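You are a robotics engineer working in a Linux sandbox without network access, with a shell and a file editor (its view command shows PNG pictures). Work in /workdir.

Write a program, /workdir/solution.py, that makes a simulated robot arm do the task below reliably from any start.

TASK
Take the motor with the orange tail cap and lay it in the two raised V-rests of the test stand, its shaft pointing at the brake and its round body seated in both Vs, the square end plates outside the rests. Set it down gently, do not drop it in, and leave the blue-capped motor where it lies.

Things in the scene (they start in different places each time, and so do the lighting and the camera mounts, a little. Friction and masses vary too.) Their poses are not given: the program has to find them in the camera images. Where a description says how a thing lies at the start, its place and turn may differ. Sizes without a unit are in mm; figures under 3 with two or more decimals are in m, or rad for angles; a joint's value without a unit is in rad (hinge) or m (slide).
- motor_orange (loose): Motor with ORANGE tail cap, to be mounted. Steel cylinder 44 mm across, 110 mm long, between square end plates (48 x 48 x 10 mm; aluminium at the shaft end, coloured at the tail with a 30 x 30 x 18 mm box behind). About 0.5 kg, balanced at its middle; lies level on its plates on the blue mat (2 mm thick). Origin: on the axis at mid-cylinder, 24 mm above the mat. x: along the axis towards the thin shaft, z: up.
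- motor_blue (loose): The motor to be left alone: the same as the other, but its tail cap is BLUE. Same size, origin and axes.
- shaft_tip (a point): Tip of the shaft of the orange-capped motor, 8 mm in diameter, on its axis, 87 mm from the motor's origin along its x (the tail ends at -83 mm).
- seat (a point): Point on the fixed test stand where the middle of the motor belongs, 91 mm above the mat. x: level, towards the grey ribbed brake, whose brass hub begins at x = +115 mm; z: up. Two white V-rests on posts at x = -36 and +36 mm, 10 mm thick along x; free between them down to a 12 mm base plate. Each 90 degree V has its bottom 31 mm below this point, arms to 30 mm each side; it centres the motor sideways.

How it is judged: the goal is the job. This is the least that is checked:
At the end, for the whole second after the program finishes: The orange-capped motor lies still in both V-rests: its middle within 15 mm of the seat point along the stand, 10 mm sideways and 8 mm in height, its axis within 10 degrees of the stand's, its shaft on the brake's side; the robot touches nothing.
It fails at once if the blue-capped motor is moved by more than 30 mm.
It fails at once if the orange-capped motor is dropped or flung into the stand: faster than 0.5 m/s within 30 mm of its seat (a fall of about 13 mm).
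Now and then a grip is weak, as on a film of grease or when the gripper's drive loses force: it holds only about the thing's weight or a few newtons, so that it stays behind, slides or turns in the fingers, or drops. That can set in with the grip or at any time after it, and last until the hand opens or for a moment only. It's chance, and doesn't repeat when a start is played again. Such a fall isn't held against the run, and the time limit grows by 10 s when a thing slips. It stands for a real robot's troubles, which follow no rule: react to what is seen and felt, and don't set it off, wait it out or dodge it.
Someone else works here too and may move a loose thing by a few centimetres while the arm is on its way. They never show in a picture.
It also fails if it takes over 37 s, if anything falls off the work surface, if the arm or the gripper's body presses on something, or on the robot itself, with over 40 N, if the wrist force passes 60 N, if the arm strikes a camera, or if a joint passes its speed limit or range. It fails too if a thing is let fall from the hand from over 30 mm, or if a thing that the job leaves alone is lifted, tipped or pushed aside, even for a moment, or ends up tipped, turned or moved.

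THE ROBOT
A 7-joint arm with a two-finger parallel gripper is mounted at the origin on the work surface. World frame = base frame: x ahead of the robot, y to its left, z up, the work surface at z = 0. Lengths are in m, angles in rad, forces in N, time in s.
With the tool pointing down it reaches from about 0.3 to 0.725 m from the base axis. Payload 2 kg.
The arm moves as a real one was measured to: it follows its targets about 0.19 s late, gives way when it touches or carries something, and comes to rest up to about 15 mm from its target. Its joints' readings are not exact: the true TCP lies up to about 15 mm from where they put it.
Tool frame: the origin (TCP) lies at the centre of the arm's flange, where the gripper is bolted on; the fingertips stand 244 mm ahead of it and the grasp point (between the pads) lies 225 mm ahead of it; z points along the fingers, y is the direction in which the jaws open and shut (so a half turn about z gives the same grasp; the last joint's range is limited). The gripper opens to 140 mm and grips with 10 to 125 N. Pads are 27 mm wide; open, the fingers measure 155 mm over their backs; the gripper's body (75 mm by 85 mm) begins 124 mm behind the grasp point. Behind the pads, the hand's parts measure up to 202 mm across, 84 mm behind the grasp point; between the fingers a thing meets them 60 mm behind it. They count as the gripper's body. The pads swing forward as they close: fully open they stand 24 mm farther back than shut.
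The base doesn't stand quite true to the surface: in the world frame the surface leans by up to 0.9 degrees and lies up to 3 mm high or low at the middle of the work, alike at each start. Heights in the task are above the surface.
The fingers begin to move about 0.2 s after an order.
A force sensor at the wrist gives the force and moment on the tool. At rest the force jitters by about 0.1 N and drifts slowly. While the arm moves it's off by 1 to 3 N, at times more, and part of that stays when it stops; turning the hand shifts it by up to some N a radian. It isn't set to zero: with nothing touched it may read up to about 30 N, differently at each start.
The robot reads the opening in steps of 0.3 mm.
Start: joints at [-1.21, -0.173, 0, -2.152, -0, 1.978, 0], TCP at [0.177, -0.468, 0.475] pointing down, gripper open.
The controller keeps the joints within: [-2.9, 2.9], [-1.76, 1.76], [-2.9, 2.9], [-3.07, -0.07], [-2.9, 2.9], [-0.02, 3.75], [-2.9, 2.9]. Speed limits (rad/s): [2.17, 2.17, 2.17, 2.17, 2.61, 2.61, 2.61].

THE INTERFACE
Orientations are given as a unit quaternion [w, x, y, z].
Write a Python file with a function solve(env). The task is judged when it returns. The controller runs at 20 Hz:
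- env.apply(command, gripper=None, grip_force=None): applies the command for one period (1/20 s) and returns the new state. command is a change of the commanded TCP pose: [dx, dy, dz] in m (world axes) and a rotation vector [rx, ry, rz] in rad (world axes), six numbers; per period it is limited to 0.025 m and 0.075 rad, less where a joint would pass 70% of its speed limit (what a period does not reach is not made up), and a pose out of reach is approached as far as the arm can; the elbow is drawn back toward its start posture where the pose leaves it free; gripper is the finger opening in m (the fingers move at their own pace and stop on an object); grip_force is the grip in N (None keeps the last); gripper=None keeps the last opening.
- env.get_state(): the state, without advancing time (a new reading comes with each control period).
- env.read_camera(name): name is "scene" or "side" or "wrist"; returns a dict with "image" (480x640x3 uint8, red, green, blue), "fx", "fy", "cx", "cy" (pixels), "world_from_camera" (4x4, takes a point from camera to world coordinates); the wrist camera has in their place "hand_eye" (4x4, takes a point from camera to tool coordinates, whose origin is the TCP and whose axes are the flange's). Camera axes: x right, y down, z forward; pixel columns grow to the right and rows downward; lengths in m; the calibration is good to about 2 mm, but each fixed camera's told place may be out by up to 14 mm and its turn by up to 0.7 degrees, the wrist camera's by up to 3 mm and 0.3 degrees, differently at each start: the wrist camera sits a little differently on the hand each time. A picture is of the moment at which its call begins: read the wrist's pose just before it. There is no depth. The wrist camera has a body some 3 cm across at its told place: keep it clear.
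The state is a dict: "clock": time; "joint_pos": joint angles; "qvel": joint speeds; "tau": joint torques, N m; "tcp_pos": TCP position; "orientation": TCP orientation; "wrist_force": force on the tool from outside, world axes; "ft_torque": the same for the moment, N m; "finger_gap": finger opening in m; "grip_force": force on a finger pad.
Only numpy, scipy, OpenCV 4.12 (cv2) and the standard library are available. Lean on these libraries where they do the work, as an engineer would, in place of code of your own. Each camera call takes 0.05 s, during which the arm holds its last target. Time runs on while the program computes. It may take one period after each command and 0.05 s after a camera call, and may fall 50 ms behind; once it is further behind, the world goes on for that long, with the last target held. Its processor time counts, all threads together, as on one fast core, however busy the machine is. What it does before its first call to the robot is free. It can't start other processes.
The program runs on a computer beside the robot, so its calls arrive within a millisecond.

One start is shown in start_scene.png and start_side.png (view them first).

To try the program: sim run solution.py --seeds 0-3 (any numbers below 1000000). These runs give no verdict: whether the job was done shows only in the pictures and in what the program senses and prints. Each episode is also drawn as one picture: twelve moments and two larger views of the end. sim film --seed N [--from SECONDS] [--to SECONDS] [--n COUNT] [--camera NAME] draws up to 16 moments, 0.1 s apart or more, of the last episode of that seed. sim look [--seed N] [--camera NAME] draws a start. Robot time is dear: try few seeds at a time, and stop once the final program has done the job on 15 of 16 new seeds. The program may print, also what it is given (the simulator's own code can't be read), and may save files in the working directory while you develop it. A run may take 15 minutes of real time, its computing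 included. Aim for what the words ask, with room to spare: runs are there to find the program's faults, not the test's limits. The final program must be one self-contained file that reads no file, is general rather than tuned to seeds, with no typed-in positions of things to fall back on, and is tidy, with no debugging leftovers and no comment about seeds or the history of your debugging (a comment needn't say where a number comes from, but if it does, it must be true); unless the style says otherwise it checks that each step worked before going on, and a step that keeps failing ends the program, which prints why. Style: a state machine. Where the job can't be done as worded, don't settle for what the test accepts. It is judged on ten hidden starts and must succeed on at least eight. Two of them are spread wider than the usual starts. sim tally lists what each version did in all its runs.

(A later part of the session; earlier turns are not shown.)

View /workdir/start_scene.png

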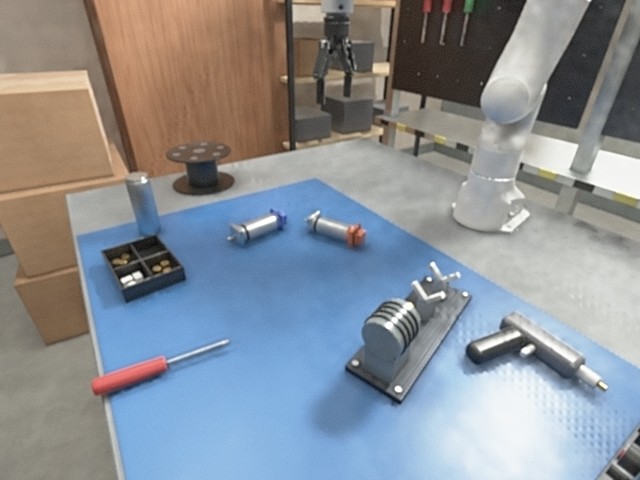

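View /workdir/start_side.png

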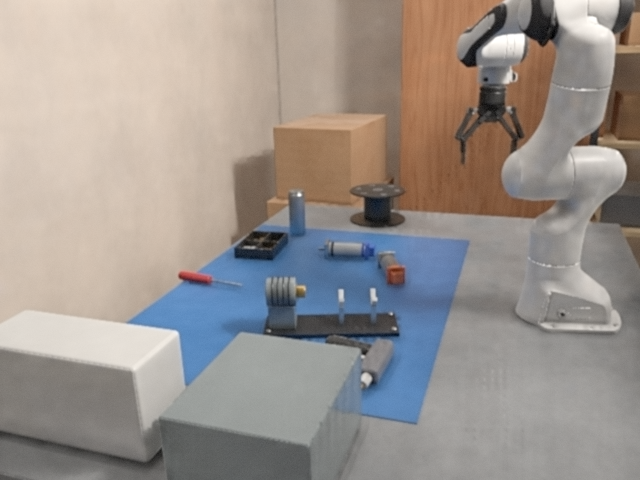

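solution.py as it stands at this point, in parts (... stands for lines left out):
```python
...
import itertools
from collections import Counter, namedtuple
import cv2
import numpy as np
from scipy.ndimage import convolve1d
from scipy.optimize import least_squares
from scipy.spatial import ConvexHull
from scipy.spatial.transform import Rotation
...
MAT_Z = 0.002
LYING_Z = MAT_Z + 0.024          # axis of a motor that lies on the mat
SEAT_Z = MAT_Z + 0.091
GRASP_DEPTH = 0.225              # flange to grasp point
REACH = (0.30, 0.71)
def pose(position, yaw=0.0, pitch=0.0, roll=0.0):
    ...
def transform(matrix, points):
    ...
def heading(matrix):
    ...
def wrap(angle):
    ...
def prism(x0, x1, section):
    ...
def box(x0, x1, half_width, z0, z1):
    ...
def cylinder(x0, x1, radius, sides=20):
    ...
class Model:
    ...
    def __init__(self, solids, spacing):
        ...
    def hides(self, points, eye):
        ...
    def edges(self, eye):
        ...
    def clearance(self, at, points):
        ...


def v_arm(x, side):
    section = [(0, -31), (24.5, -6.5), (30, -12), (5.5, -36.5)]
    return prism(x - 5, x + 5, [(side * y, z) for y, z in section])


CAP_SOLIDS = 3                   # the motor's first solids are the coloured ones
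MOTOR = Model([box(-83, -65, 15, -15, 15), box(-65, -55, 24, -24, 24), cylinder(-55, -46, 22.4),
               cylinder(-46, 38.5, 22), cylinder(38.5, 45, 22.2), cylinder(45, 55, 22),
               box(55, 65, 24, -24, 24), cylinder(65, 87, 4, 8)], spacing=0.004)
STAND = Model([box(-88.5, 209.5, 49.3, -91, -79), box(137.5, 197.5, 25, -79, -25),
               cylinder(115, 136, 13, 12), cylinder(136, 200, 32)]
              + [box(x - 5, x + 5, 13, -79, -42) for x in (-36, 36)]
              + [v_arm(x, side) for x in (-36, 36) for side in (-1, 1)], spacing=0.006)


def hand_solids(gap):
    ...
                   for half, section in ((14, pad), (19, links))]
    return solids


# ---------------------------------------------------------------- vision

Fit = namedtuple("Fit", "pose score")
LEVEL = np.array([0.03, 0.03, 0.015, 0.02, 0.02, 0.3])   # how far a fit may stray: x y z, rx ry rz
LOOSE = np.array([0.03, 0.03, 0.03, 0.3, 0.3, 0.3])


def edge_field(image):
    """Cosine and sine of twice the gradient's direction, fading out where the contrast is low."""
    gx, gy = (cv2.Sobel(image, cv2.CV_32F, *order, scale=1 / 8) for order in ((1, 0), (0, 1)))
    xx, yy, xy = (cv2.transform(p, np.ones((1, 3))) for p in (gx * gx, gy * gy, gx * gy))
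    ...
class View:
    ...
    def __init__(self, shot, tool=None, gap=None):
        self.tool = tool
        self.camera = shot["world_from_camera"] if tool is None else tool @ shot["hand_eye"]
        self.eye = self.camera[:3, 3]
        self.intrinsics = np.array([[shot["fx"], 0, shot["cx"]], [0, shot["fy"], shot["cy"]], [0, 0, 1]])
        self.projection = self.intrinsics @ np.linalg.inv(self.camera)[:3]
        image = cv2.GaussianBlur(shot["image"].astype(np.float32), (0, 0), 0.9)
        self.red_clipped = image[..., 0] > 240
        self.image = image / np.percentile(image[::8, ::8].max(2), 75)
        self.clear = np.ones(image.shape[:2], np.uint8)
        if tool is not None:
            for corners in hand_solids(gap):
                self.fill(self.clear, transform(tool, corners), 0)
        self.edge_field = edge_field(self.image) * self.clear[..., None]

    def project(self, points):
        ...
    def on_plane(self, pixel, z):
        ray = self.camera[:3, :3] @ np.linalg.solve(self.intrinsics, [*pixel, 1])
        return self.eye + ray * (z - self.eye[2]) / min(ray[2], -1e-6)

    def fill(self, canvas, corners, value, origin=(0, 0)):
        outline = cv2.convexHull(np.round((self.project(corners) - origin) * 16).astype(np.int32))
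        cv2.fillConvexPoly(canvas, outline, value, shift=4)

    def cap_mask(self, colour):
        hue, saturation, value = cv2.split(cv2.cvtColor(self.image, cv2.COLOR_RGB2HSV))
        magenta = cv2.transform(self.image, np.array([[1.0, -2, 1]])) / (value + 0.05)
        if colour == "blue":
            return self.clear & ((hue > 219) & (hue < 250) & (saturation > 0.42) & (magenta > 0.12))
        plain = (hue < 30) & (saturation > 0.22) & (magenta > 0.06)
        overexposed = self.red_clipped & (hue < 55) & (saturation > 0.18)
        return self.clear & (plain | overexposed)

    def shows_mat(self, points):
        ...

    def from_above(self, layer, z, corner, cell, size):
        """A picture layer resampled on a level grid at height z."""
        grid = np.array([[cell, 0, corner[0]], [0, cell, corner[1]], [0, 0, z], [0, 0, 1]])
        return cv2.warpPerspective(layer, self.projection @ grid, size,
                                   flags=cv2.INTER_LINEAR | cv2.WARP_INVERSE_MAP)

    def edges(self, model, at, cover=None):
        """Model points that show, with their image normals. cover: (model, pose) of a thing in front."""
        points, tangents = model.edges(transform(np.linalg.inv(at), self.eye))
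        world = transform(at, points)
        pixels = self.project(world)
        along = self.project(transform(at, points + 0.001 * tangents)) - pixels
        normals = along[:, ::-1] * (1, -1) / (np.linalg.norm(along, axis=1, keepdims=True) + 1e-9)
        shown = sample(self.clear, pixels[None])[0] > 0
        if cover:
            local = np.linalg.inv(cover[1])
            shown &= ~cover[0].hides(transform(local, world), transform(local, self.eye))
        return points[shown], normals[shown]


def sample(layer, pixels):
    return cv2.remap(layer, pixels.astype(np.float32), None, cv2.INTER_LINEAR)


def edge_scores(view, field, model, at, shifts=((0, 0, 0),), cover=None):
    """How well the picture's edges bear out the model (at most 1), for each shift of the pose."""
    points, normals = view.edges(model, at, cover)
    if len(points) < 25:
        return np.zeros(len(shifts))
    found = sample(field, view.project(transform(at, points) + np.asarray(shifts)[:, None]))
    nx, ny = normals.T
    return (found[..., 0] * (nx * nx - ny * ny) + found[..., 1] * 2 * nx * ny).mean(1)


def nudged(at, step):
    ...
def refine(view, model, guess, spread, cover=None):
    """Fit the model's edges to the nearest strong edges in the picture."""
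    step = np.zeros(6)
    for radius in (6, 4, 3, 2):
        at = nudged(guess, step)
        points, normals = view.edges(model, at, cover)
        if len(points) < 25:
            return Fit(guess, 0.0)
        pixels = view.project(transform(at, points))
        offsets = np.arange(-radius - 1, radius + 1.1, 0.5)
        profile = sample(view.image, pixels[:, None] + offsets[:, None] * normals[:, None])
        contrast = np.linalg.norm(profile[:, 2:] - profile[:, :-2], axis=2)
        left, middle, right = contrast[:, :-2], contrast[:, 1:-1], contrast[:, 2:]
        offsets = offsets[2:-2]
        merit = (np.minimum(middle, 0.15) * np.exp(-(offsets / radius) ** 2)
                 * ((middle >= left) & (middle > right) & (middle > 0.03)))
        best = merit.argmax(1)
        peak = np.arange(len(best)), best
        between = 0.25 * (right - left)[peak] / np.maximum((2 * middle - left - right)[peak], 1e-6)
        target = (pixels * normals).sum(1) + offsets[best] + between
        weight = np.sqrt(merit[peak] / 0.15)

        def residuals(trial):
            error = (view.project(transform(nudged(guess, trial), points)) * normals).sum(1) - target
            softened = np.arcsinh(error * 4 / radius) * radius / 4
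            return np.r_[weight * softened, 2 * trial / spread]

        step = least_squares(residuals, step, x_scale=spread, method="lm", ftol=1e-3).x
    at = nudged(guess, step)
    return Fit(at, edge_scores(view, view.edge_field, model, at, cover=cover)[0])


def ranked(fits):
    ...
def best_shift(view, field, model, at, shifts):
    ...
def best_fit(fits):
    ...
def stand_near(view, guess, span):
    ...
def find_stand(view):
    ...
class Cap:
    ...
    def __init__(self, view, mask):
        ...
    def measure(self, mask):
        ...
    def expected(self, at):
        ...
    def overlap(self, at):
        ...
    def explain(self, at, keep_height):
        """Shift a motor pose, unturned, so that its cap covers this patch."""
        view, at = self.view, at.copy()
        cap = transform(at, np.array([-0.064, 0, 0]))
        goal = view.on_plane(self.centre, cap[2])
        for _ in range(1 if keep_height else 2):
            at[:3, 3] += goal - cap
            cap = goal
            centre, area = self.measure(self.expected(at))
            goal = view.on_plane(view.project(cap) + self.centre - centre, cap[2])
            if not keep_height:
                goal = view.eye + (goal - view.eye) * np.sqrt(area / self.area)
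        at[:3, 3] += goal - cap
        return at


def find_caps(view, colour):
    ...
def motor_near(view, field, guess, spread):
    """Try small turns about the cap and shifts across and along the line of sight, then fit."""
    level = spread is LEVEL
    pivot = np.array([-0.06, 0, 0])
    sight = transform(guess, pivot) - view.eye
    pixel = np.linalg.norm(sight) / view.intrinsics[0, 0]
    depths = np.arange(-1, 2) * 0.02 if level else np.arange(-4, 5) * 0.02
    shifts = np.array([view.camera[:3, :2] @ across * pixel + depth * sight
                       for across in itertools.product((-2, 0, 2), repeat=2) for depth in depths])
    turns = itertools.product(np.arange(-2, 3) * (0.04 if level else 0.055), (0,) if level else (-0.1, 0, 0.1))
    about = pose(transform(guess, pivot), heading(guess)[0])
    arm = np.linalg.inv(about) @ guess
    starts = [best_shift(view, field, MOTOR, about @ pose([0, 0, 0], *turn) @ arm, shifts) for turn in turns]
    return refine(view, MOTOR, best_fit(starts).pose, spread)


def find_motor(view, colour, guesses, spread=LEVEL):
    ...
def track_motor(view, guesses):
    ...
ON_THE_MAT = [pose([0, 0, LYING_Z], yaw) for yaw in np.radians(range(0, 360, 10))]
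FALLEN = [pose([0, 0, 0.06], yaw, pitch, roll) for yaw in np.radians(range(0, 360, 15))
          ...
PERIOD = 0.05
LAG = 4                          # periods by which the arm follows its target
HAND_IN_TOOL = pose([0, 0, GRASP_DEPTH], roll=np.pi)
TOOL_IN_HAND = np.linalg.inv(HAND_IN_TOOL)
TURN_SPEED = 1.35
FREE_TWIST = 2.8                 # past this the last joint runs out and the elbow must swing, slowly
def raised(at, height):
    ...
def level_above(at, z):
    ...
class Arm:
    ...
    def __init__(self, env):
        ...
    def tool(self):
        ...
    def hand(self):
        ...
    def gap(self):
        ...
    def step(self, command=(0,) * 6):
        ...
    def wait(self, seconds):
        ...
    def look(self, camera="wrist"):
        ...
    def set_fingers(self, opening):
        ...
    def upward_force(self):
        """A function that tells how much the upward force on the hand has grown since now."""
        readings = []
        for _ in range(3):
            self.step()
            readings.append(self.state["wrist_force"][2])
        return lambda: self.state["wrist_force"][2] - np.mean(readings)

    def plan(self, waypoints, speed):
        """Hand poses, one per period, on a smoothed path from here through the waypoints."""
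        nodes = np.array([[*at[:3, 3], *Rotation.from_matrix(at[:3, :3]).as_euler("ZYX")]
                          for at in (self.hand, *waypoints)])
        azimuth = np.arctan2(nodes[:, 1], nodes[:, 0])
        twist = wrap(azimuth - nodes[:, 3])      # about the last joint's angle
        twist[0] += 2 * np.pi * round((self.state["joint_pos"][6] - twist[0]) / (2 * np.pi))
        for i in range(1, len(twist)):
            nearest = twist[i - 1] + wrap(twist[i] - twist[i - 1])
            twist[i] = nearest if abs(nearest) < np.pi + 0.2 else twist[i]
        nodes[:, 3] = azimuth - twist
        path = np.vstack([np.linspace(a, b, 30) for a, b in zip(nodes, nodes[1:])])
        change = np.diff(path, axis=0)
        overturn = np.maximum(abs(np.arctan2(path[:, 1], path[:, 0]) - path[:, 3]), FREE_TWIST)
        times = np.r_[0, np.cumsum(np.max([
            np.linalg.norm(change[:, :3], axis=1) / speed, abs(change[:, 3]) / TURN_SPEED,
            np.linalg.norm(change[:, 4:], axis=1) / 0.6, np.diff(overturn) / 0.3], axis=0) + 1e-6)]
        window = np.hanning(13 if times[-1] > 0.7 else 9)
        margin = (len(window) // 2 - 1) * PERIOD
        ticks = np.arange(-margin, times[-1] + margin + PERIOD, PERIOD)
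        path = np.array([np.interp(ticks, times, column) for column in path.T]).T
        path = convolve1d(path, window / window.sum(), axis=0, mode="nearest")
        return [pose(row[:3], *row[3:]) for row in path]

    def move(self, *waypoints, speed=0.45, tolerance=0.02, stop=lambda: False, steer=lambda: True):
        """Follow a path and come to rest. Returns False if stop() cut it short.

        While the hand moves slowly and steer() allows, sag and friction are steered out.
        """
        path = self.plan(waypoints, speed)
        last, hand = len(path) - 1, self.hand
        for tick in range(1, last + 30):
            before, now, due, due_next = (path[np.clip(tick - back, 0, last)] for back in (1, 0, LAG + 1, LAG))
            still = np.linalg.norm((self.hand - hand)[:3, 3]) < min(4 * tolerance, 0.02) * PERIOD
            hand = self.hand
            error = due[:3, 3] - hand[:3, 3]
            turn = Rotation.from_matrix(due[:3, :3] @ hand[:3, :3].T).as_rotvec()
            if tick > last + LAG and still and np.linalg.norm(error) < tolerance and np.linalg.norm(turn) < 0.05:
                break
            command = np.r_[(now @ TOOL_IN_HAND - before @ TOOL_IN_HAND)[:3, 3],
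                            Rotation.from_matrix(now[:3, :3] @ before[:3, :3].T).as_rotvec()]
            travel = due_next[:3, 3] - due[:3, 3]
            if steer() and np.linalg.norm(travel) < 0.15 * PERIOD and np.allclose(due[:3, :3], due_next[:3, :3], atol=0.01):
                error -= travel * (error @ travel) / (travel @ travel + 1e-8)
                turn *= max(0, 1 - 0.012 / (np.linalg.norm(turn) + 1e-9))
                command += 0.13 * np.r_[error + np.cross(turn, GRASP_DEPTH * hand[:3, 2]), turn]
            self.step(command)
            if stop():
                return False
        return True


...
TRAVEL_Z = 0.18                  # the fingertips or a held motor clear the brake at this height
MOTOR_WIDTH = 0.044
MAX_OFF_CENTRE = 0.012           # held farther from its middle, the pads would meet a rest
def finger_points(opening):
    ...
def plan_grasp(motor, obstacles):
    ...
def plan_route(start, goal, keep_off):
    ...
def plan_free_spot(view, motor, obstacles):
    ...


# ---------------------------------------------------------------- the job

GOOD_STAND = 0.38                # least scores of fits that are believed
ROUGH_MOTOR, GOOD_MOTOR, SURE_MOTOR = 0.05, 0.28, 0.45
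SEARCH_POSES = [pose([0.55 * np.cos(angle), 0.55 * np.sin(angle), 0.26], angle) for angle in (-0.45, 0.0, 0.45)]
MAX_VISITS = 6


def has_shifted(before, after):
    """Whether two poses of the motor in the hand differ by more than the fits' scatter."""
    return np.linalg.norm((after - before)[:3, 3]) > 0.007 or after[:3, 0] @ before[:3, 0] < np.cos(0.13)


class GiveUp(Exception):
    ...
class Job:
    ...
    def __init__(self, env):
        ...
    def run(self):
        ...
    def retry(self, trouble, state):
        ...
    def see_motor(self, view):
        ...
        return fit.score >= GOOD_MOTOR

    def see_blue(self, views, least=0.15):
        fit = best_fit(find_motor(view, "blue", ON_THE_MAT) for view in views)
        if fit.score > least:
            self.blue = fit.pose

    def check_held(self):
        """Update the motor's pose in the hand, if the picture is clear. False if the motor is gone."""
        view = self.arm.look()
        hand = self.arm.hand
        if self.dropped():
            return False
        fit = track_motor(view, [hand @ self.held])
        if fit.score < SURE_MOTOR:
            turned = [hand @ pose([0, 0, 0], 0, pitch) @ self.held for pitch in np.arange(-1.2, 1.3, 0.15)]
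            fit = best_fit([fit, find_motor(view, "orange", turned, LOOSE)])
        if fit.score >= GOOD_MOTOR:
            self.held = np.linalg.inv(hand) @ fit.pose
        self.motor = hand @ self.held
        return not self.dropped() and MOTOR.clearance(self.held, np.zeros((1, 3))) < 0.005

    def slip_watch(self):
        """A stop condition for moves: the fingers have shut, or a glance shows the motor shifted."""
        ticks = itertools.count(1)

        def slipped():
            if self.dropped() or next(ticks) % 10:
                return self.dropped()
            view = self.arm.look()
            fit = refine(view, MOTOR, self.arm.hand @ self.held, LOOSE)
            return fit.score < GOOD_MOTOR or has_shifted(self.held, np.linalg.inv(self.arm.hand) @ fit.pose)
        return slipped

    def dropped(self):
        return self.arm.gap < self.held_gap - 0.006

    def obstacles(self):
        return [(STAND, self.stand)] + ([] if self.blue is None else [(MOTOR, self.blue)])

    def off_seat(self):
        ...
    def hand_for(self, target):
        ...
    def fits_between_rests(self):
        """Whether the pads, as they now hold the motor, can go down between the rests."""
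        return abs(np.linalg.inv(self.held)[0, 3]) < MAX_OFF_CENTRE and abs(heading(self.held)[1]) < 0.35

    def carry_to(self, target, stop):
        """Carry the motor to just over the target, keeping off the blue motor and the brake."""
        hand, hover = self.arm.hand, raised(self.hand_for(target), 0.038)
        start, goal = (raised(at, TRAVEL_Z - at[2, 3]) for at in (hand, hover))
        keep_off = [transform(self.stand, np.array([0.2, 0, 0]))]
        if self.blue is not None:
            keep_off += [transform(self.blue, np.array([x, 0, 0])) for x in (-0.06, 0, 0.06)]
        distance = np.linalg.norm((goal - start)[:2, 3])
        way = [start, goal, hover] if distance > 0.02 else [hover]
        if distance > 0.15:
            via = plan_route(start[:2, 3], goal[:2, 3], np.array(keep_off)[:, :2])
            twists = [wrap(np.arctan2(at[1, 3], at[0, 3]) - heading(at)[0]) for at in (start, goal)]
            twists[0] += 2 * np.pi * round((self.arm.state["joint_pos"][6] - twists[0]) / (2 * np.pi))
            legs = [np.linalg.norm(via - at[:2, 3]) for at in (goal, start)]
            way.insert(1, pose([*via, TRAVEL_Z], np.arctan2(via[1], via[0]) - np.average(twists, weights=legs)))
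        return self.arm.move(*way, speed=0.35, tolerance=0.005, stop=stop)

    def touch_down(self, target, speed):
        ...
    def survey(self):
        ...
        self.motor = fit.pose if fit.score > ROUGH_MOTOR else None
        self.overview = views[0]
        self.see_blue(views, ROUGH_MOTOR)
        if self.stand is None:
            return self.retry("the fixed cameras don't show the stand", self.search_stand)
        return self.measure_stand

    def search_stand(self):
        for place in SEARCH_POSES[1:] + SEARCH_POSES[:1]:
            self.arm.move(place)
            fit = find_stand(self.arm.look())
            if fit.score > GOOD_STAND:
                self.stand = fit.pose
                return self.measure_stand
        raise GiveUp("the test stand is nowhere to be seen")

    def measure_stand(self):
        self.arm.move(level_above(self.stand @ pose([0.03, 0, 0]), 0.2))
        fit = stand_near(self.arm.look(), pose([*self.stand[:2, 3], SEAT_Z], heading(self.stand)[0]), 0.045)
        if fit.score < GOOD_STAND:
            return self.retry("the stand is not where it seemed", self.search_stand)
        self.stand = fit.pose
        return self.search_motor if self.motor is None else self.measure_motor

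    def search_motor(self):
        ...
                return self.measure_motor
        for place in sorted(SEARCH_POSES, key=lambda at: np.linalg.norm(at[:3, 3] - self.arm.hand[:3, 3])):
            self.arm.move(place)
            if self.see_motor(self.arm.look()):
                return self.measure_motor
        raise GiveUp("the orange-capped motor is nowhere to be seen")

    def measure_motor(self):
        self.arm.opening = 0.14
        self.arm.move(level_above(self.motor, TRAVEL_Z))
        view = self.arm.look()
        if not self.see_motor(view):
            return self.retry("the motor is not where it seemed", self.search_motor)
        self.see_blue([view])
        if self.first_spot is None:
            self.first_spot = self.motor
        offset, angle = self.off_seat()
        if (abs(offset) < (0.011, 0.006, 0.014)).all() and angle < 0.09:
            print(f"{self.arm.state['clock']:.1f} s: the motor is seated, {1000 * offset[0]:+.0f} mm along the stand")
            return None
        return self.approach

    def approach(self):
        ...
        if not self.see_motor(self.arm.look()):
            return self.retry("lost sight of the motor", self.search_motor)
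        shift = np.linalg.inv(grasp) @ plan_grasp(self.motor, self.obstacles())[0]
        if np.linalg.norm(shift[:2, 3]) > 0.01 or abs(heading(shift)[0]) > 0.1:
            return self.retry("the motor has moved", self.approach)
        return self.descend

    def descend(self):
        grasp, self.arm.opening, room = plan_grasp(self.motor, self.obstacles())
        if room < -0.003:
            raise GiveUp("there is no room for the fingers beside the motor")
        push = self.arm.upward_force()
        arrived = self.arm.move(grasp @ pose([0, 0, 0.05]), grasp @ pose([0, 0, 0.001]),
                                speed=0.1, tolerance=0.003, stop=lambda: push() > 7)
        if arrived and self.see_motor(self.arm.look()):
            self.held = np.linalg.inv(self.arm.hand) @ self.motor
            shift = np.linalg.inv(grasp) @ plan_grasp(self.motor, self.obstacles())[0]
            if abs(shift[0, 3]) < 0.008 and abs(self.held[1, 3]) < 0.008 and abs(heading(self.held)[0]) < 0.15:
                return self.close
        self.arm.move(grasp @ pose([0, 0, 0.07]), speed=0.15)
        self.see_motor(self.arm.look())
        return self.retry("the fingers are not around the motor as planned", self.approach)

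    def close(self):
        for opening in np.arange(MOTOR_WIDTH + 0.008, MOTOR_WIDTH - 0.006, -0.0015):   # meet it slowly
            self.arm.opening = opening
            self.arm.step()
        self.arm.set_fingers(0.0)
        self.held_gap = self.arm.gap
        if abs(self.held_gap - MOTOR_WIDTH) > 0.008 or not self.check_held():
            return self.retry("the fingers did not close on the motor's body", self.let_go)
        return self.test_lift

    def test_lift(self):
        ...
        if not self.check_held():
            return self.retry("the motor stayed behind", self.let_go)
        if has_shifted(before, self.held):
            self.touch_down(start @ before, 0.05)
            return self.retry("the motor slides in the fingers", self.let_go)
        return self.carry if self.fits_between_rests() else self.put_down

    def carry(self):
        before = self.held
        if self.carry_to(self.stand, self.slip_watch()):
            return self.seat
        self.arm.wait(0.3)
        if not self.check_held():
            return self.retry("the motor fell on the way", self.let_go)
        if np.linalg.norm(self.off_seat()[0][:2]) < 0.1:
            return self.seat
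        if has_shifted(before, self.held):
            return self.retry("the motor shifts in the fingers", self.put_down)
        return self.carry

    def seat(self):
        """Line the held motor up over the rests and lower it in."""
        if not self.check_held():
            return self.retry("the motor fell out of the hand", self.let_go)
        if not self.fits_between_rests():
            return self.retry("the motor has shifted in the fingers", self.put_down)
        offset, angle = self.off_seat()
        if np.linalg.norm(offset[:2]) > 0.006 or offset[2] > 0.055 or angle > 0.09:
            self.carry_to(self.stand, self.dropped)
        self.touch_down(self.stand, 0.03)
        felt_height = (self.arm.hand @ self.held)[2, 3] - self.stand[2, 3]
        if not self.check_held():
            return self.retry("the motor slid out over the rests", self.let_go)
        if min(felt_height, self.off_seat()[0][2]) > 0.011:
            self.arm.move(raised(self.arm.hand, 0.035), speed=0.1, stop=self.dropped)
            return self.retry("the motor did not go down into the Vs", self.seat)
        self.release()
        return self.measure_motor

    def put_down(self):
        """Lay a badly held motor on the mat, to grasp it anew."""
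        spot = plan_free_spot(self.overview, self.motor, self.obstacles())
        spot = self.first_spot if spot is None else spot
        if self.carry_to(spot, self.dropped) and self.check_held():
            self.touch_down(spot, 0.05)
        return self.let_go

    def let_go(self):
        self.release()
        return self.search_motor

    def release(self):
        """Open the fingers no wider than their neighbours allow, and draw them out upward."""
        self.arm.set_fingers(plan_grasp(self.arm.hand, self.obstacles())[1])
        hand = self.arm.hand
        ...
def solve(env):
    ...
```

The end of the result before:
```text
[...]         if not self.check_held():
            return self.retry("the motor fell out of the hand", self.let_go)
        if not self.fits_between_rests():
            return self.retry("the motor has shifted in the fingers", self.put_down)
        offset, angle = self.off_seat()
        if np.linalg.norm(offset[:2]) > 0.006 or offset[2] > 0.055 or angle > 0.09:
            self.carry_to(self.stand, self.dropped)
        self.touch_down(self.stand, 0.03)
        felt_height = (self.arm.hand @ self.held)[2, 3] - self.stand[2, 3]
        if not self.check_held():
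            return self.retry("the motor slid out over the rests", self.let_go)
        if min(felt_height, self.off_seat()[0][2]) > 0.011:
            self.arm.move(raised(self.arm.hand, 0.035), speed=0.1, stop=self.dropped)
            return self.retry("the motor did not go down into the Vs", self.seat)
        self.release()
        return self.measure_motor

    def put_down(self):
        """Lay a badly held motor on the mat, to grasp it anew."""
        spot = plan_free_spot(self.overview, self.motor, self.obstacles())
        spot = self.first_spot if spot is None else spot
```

```bash
cd /workdir; python3 - <<'E'
s=open('solution.py').read()
def R(a,b):
    global s
    assert a in s,a
    s=s.replace(a,b)
R("        self.tool = tool\n","")
R('''    def edges(self, model, at, cover=None):
        """Model points that show, with their image normals. cover: (model, pose) of a thing in front."""''','''    def edges(self, model, at):
        """The model's edge points that show in the picture, with their normals there."""''')
R('''        world = transform(at, points)
        pixels = self.project(world)
''','''        pixels = self.project(transform(at, points))
''')
R('''        shown = sample(self.clear, pixels[None])[0] > 0
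        if cover:
            local = np.linalg.inv(cover[1])
            shown &= ~cover[0].hides(transform(local, world), transform(local, self.eye))
''','''        shown = sample(self.clear, pixels[None])[0] > 0 if len(points) else []
''')
s=s.replace(", cover=None","").replace(", cover=cover","").replace(", at, cover)",", at)")
R('''        outline = cv2.convexHull(np.round((self.project(corners) - origin) * 16).astype(np.int32))
        cv2.fillConvexPoly(canvas, outline, value, shift=4)''','''        pixels = np.clip(self.project(corners) - origin, -5000, 5000)
        cv2.fillConvexPoly(canvas, cv2.convexHull(np.round(pixels * 16).astype(np.int32)), value, shift=4)''')
R("* np.sqrt(area / self.area)","* np.clip(np.sqrt(area / self.area), 0.6, 1.7)")
R("    def cap_mask(self, colour):\n",'    def cap_mask(self, colour):\n        """Pixels with the colour of the "orange" or the "blue" tail cap."""\n')
R('''CAP_SOLIDS = 3                   # the motor's first solids are the coloured ones
''','''# Motor: tail box, tail plate and ring (the coloured solids), body with its black band, front plate, shaft.
CAP_SOLIDS = 3
''')
R("STAND = Model(","# Stand, about the seat point: base plate, the brake's block, hub and drum, posts, arms of the Vs.\nSTAND = Model(")
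R('''LEVEL = np.array([0.03, 0.03, 0.015, 0.02, 0.02, 0.3])   # how far a fit may stray: x y z, rx ry rz
''','''# How far a fit may stray from its guess (x y z, rx ry rz): for a thing that lies level, and for any other.
LEVEL = np.array([0.03, 0.03, 0.015, 0.02, 0.02, 0.3])
''')
R('''    arm = np.linalg.inv(about) @ guess
    starts = [best_shift(view, field, MOTOR, about @ pose([0, 0, 0], *turn) @ arm, shifts) for turn in turns]''','''    lever = np.linalg.inv(about) @ guess
    starts = [best_shift(view, field, MOTOR, about @ pose([0, 0, 0], *turn) @ lever, shifts) for turn in turns]''')
R('''    def plan(self, waypoints, speed):''','''    def twists(self, waypoints):
        """About the last joint's angle, here and at each waypoint, turning no farther than the arm can."""
        twists = [self.state["joint_pos"][6]]
        for at in (self.hand, *waypoints):
            twist = wrap(np.arctan2(at[1, 3], at[0, 3]) - heading(at)[0])
            nearest = twists[-1] + wrap(twist - twists[-1])
            twists.append(nearest if len(twists) == 1 or abs(nearest) < np.pi + 0.2 else twist)
        return np.array(twists[1:])

    def plan(self, waypoints, speed):''')
a=s.index("        azimuth = np.arctan2(nodes");b=s.index("        path = np.vstack([np.linspace")
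s=s[:a]+"        nodes[:, 3] = np.arctan2(nodes[:, 1], nodes[:, 0]) - self.twists(waypoints)\n"+s[b:]
a=s.index("            twists = [wrap(np.arctan2(at[1, 3], at[0, 3]) - heading(at)[0]) for at in (start, goal)]");b=s.index("        return self.arm.move(*way, speed=0.35")
s=s[:a]+'''            legs = [np.linalg.norm(via - at[:2, 3]) for at in (goal, start)]
            twist = np.average(self.arm.twists([goal]), weights=legs)
            way.insert(1, pose([*via, TRAVEL_Z], np.arctan2(via[1], via[0]) - twist))
'''+s[b:]
R('''            if steer() and np.linalg.norm(travel) < 0.15 * PERIOD and np.allclose(due[:3, :3], due_next[:3, :3], atol=0.01):
''','''            slow = np.linalg.norm(travel) < 0.15 * PERIOD and np.allclose(due[:3, :3], due_next[:3, :3], atol=0.01)
            if slow and steer():
''')
a=s.index("    def check_held");b=s.index("    def slip_watch")
s=s[:a]+'''    def check_held(self):
        """Update the motor's pose in the hand, if the picture is clear. False if the motor is gone."""
        if self.gap_shrunk():
            self.arm.wait(0.25)
        if self.arm.gap < EMPTY_GAP:
            return False
        view = self.arm.look()
        hand, self.held_gap = self.arm.hand, self.arm.gap
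        fit = track_motor(view, [hand @ self.held])
        if fit.score < SURE_MOTOR:
            turned = [hand @ pose([0, 0, 0], 0, pitch) @ self.held for pitch in np.arange(-1.2, 1.3, 0.15)]
            fit = best_fit([fit, find_motor(view, "orange", turned, LOOSE)])
        if fit.score >= GOOD_MOTOR and MOTOR.clearance(fit.pose, hand[None, :3, 3]) < 0.005:
            self.held = np.linalg.inv(hand) @ fit.pose
        elif self.arm.state["grip_force"] < 10:
            return False
        self.motor = hand @ self.held
        return True

'''+s[b:]
s=s.replace("self.dropped","self.gap_shrunk").replace("def dropped","def gap_shrunk")
R("        return self.arm.gap < self.held_gap - 0.006","        return self.arm.gap < max(self.held_gap - 0.006, EMPTY_GAP)")
R("MAX_VISITS = 6\n","EMPTY_GAP = 0.005                # narrower than the motor's shaft\nMAX_VISITS = 6\n")
R('''        """Whether the pads, as they now hold the motor, can go down between the rests."""
        return abs(np.linalg.inv(self.held)[0, 3]) < MAX_OFF_CENTRE and abs(heading(self.held)[1]) < 0.35''','''        """Whether the pads hold the motor's body so that they can go down between the rests."""
        return (abs(self.held_gap - MOTOR_WIDTH) < 0.008 and abs(heading(self.held)[1]) < 0.35
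                and abs(np.linalg.inv(self.held)[0, 3]) < MAX_OFF_CENTRE)''')
R('''        if self.carry_to(spot, self.gap_shrunk) and self.check_held():
            self.touch_down(spot, 0.05)
        return self.let_go
''','''        arrived = self.carry_to(spot, self.gap_shrunk)
        if self.check_held():
            if not arrived:
                return self.put_down
            self.touch_down(spot, 0.05)
        return self.let_go
''')
R('''        if min(felt_height, self.off_seat()[0][2]) > 0.011:''','''        if min(felt_height, self.off_seat()[0][2]) > 0.011:''')
R("    def search_stand(self):\n",'    def search_stand(self):\n        """Sweep the table with the wrist camera."""\n')
R("    def measure_stand(self):\n",'    def measure_stand(self):\n        """Fit the stand from just above it, where the arm\'s errors are those it will have in seating."""\n')
R("    def measure_motor(self):\n",'    def measure_motor(self):\n        """Fit the motor from above. The job is done when it is seen to lie seated."""\n')
R("    def descend(self):\n",'    def descend(self):\n        """Lower the open fingers around the motor, stopping if they meet anything."""\n')
R("    def close(self):\n",'    def close(self):\n        """Grip, meeting the motor slowly."""\n')
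R("   # meet it slowly","")
R("    def carry(self):\n",'    def carry(self):\n        """Take the motor to the stand, watching the grip."""\n')
R("    def let_go(self):\n",'    def let_go(self):\n        """Give up this grip and start over from finding the motor."""\n')
open('solution.py','w').write(s)
E
awk 'length>120{print FILENAME": "FNR}' solution.py; tail -36 solution.py; sim run solution.py --seeds 2000-2007
```

```text
        if min(felt_height, self.off_seat()[0][2]) > 0.011:
            self.arm.move(raised(self.arm.hand, 0.035), speed=0.1, stop=self.gap_shrunk)
            return self.retry("the motor did not go down into the Vs", self.seat)
        self.release()
        return self.measure_motor

    def put_down(self):
        """Lay a badly held motor on the mat, to grasp it anew."""
        spot = plan_free_spot(self.overview, self.motor, self.obstacles())
        spot = self.first_spot if spot is None else spot
        arrived = self.carry_to(spot, self.gap_shrunk)
        if self.check_held():
            if not arrived:
                return self.put_down
            self.touch_down(spot, 0.05)
        return self.let_go

    def let_go(self):
        """Give up this grip and start over from finding the motor."""
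        self.release()
        return self.search_motor

    def release(self):
        """Open the fingers no wider than their neighbours allow, and draw them out upward."""
        self.arm.set_fingers(plan_grasp(self.arm.hand, self.obstacles())[1])
        hand = self.arm.hand
        if hand[2, 3] < TRAVEL_Z - 0.03:
            clear = hand @ pose([0, 0, 0.06])
            self.arm.move(clear, raised(clear, max(TRAVEL_Z - clear[2, 3], 0)), speed=0.2)


def solve(env):
    try:
        Job(env).run()
    except GiveUp as reason:
        print(f"Giving up: {reason}.")
seed 2000: ran (22.87 s, 2.02 s of it while the program computed)
  peaks (forces smoothed over 0.04 s; joint_speed as a share of its limit): {'wrist_N': 7.64, 'joint_speed': 0.51}; upsets: ['motor_orange was moved 18 mm at 2.3 s']
  printed:
    21.3 s: the motor is seated, +2 mm along the stand
seed 2001: ran (21.78 s, 1.73 s of it while the program computed)
  peaks (forces smoothed over 0.04 s; joint_speed as a share of its limit): {'wrist_N': 7.93, 'joint_speed': 0.47}
  printed:
    20.1 s: the motor is seated, +4 mm along the stand
seed 2002: ran (20.82 s, 1.62 s of it while the program computed)
  peaks (forces smoothed over 0.04 s; joint_speed as a share of its limit): {'wrist_N': 7.57, 'joint_speed': 0.56}
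  printed:
    19.2 s: the motor is seated, +3 mm along the stand
seed 2003: ran (20.74 s, 1.64 s of it while the program computed)
  peaks (forces smoothed over 0.04 s; joint_speed as a share of its limit): {'wrist_N': 7.05, 'joint_speed': 0.71}
  printed:
    19.1 s: the motor is seated, +3 mm along the stand
seed 2004: ran (23.78 s, 1.78 s of it while the program computed)
  peaks (forces smoothed over 0.04 s; joint_speed as a share of its limit): {'wrist_N': 8.12, 'joint_speed': 0.46}; upsets: ['motor_orange was moved 35 mm at 1.5 s']
  printed:
    22.1 s: the motor is seated, +2 mm along the stand
seed 2005: ran (22.17 s, 1.92 s of it while the program computed)
  peaks (forces smoothed over 0.04 s; joint_speed as a share of its limit): {'wrist_N': 7.73, 'joint_speed': 0.44}; upsets: ['motor_orange was moved 27 mm at 5.4 s']
  printed:
    20.4 s: the motor is seated, +1 mm along the stand
seed 2006: ran (21.09 s, 1.99 s of it while the program computed)
  peaks (forces smoothed over 0.04 s; joint_speed as a share of its limit): {'wrist_N': 8.05, 'joint_speed': 0.7}; upsets: ['motor_orange was moved 24 mm at 5.1 s']
  printed:
    19.5 s: the motor is seated, +0 mm along the stand
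seed 2007: ran (42.33 s, 2.62 s of it while the program computed)
  peaks (forces smoothed over 0.04 s; joint_speed as a share of its limit): {'wrist_N': 26.8, 'joint_speed': 0.7}; upsets: ['motor_orange was moved 34 mm at 2.2 s']
  printed:
    14.4 s: the motor stayed behind; going on with 'let_go'
    23.3 s: the motor stayed behind; going on with 'let_go'
    40.8 s: the motor is seated, +2 mm along the stand
seed 2000 drawn, picture: /workdir/pics/film_64_2000.png
seed 2001 drawn, picture: /workdir/pics/film_64_2001.png
seed 2002 drawn, picture: /workdir/pics/film_64_2002.png
seed 2003 drawn, picture: /workdir/pics/film_64_2003.png
seed 2004 drawn, picture: /workdir/pics/film_64_2004.png
seed 2005 drawn, picture: /workdir/pics/film_64_2005.png
seed 2006 drawn, picture: /workdir/pics/film_64_2006.png
seed 2007 drawn, picture: /workdir/pics/film_64_2007.png
8 run
```

View /workdir/pics/film_64_2007.png

```bash
cd /workdir; sim run solution.py --seeds 2008-2015 | grep -v printed
```

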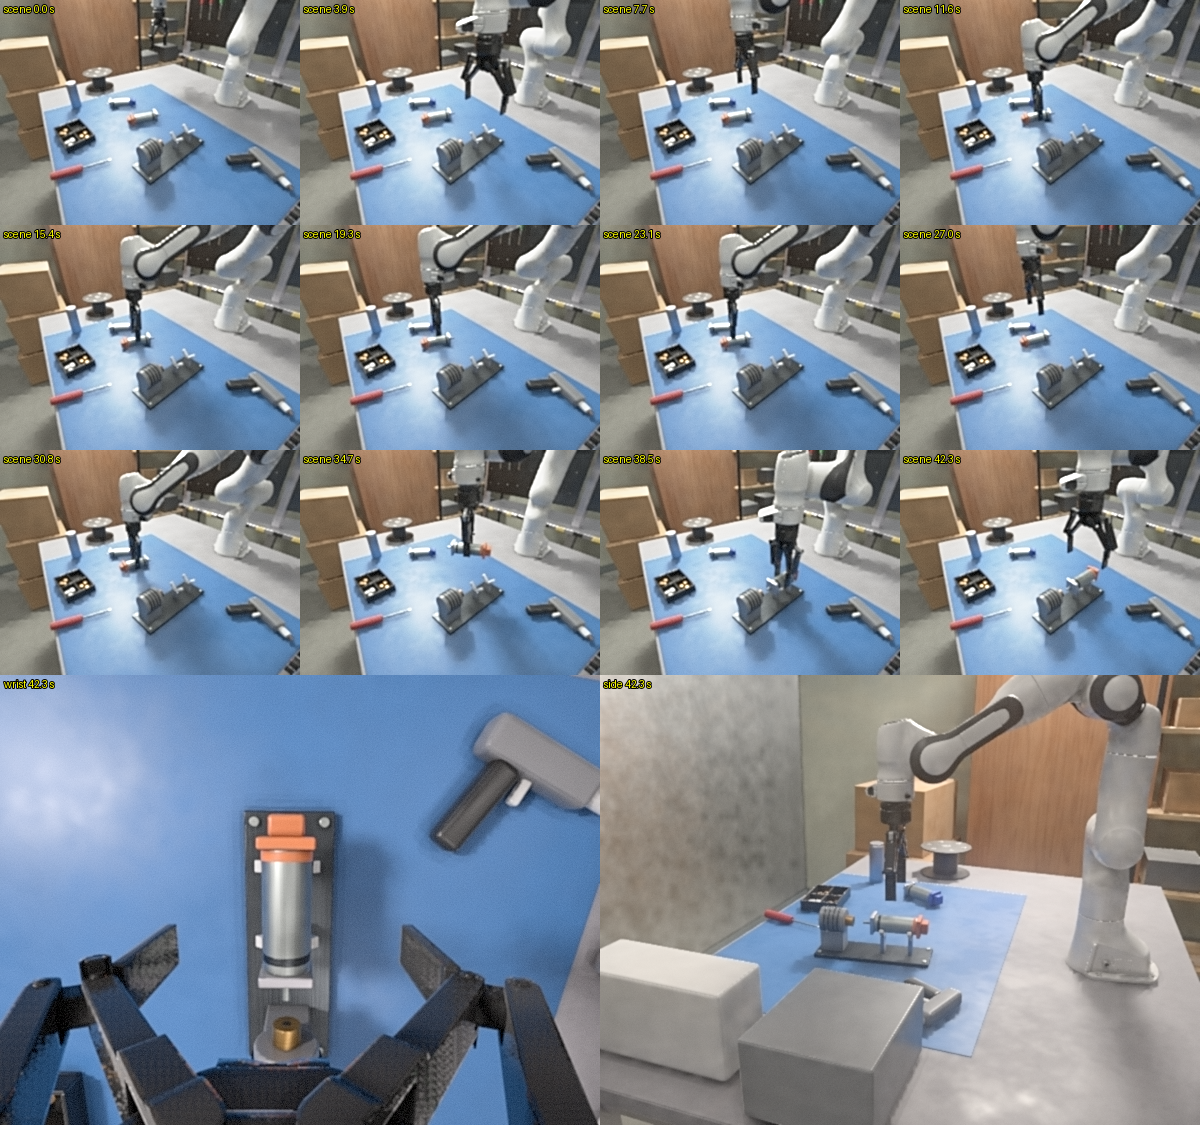

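```text
seed 2008: ran (31.59 s, 2.49 s of it while the program computed)
  peaks (forces smoothed over 0.04 s; joint_speed as a share of its limit): {'wrist_N': 17.14, 'joint_speed': 0.57}
    12.8 s: the motor stayed behind; going on with 'let_go'
    29.9 s: the motor is seated, +2 mm along the stand
seed 2009: ran (23.47 s, 1.57 s of it while the program computed)
  peaks (forces smoothed over 0.04 s; joint_speed as a share of its limit): {'wrist_N': 7.17, 'joint_speed': 0.58}; upsets: ['motor_orange was moved 31 mm at 4.8 s']
    21.8 s: the motor is seated, +2 mm along the stand
seed 2010: ran (22.16 s, 2.06 s of it while the program computed)
  peaks (forces smoothed over 0.04 s; joint_speed as a share of its limit): {'wrist_N': 7.3, 'joint_speed': 0.69}
    20.6 s: the motor is seated, +2 mm along the stand
seed 2011: ran (22.34 s, 1.69 s of it while the program computed)
  peaks (forces smoothed over 0.04 s; joint_speed as a share of its limit): {'wrist_N': 8.17, 'joint_speed': 0.65}; upsets: ['motor_orange was moved 30 mm at 5.0 s']
    20.8 s: the motor is seated, +2 mm along the stand
seed 2012: ran (20.05 s, 1.6 s of it while the program computed)
  peaks (forces smoothed over 0.04 s; joint_speed as a share of its limit): {'wrist_N': 6.41, 'joint_speed': 0.42}
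    18.5 s: the motor is seated, +3 mm along the stand
seed 2013: ran (23.97 s, 2.17 s of it while the program computed)
  peaks (forces smoothed over 0.04 s; joint_speed as a share of its limit): {'wrist_N': 6.88, 'joint_speed': 0.51}; upsets: ['motor_orange was moved 24 mm at 5.7 s']
    22.2 s: the motor is seated, +3 mm along the stand
seed 2014: ran (18.48 s, 1.63 s of it while the program computed)
  peaks (forces smoothed over 0.04 s; joint_speed as a share of its limit): {'wrist_N': 7.14, 'joint_speed': 0.53}; upsets: ['motor_orange was moved 28 mm at 2.6 s']
    16.9 s: the motor is seated, +2 mm along the stand
seed 2015: ran (19.51 s, 2.16 s of it while the program computed)
  peaks (forces smoothed over 0.04 s; joint_speed as a share of its limit): {'wrist_N': 7.84, 'joint_speed': 0.47}; upsets: ['motor_orange was moved 31 mm at 2.9 s']
    17.9 s: the motor is seated, +1 mm along the stand
seed 2008 drawn, picture: /workdir/pics/film_72_2008.png
seed 2009 drawn, picture: /workdir/pics/film_72_2009.png
seed 2010 drawn, picture: /workdir/pics/film_72_2010.png
seed 2011 drawn, picture: /workdir/pics/film_72_2011.png
seed 2012 drawn, picture: /workdir/pics/film_72_2012.png
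seed 2013 drawn, picture: /workdir/pics/film_72_2013.png
seed 2014 drawn, picture: /workdir/pics/film_72_2014.png
seed 2015 drawn, picture: /workdir/pics/film_72_2015.png
8 run
```

```bash
cd /workdir; python3 -c "
import cv2,numpy as np,glob
t=[]
for s in range(2000,2016):
    im=cv2.imread(glob.glob(f'pics/film_*_{s}.png')[0])
    a=np.hstack([im[780:1080,210:370],im[800:1100,730:1030]]);t.append(cv2.putText(a,str(s),(3,16),0,.55,(0,255,255),2))
cv2.imwrite('m.png',np.vstack([np.hstack(t[i:i+4]) for i in range(0,16,4)]))
t=[]
for s in range(2000,2016):
    im=cv2.imread(glob.glob(f'pics/film_*_{s}.png')[0])
    t.append(cv2.resize(np.hstack([im[60:200,30:230],im[510:650,930:1130]]),None,fx=1.2,fy=1.2))
cv2.imwrite('m2.png',np.vstack([np.hstack(t[i:i+4]) for i in range(0,16,4)]))"; sim tally solution.py | tail -20; grep -n -i -e seed -e debug -e 'open(' solution.py
```

View /workdir/m.png

View /workdir/m2.png

```text
versions 1-2: 7 runs
version 3, probe2.py: 20 runs, on seeds 0-19; peak wrist force 0 N, highest fall 0 mm, largest shift of a thing to be left alone 0 mm
version 4, probe3.py: 1 runs, on seeds 5; peak wrist force 16 N, highest fall 0 mm, largest shift of a thing to be left alone 0 mm
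version 5, debug.py: 3 runs, on seeds 0-2; peak wrist force 8 N, highest fall 0 mm, largest shift of a thing to be left alone 0 mm
version 6, debug.py: 14 runs, on seeds 6-19; peak wrist force 9 N, highest fall 0 mm, largest shift of a thing to be left alone 1 mm
version 7, fault_mid.py: 1 runs, on seeds 7; peak wrist force 8 N, highest fall 128 mm, largest shift of a thing to be left alone 0 mm
version 8, fault_near.py: 1 runs, on seeds 10; peak wrist force 8 N, highest fall 47 mm, largest shift of a thing to be left alone 0 mm
version 9, fault_stay.py: 1 runs, on seeds 16; peak wrist force 14 N, highest fall 0 mm, largest shift of a thing to be left alone 0 mm
version 10, debug.py: 5 runs, on seeds 103-104,108,111,121; peak wrist force 33 N, highest fall 0 mm, largest shift of a thing to be left alone 0 mm
version 11, fault_over.py: 1 runs, on seeds 17; peak wrist force 8 N, highest fall 22 mm, largest shift of a thing to be left alone 0 mm
version 12, fault_slide.py: 1 runs, on seeds 13; peak wrist force 14 N, highest fall 0 mm, largest shift of a thing to be left alone 0 mm
version 13, fault_near.py: 1 runs, on seeds 9; peak wrist force 6 N, highest fall 48 mm, largest shift of a thing to be left alone 0 mm
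version 14, solution.py as it stands: 16 runs, on seeds 2000-2015; peak wrist force 27 N, highest fall 0 mm, largest shift of a thing to be left alone 0 mm
```

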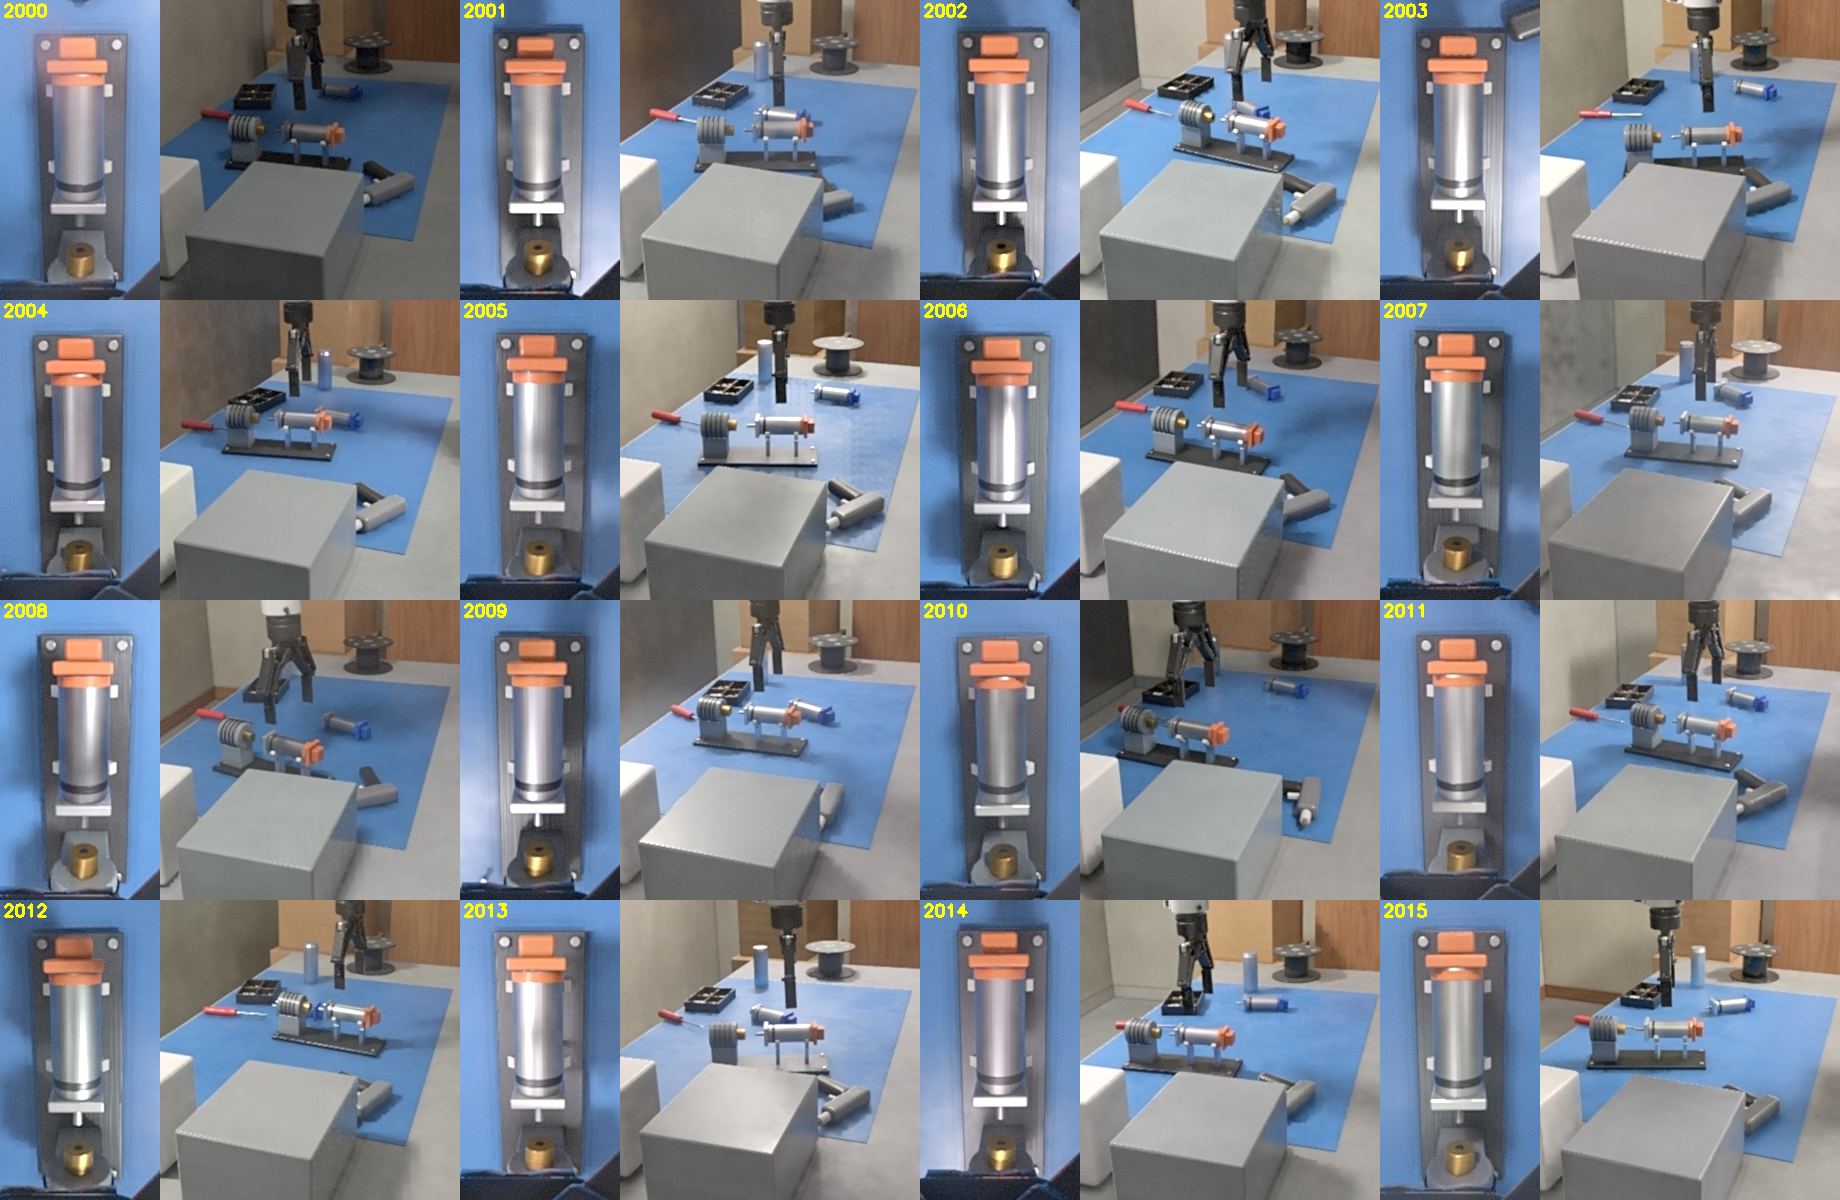

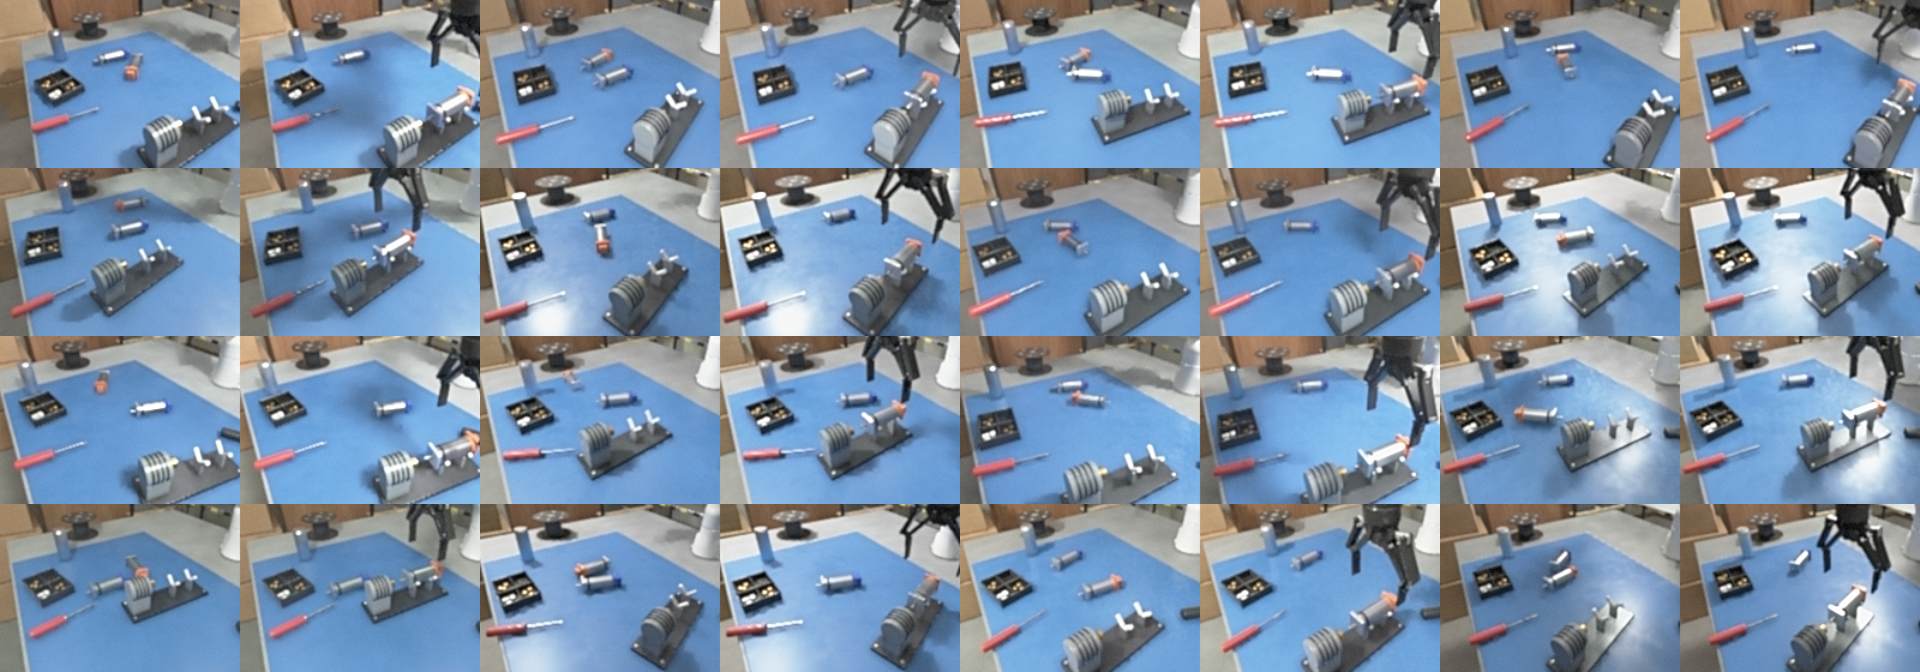

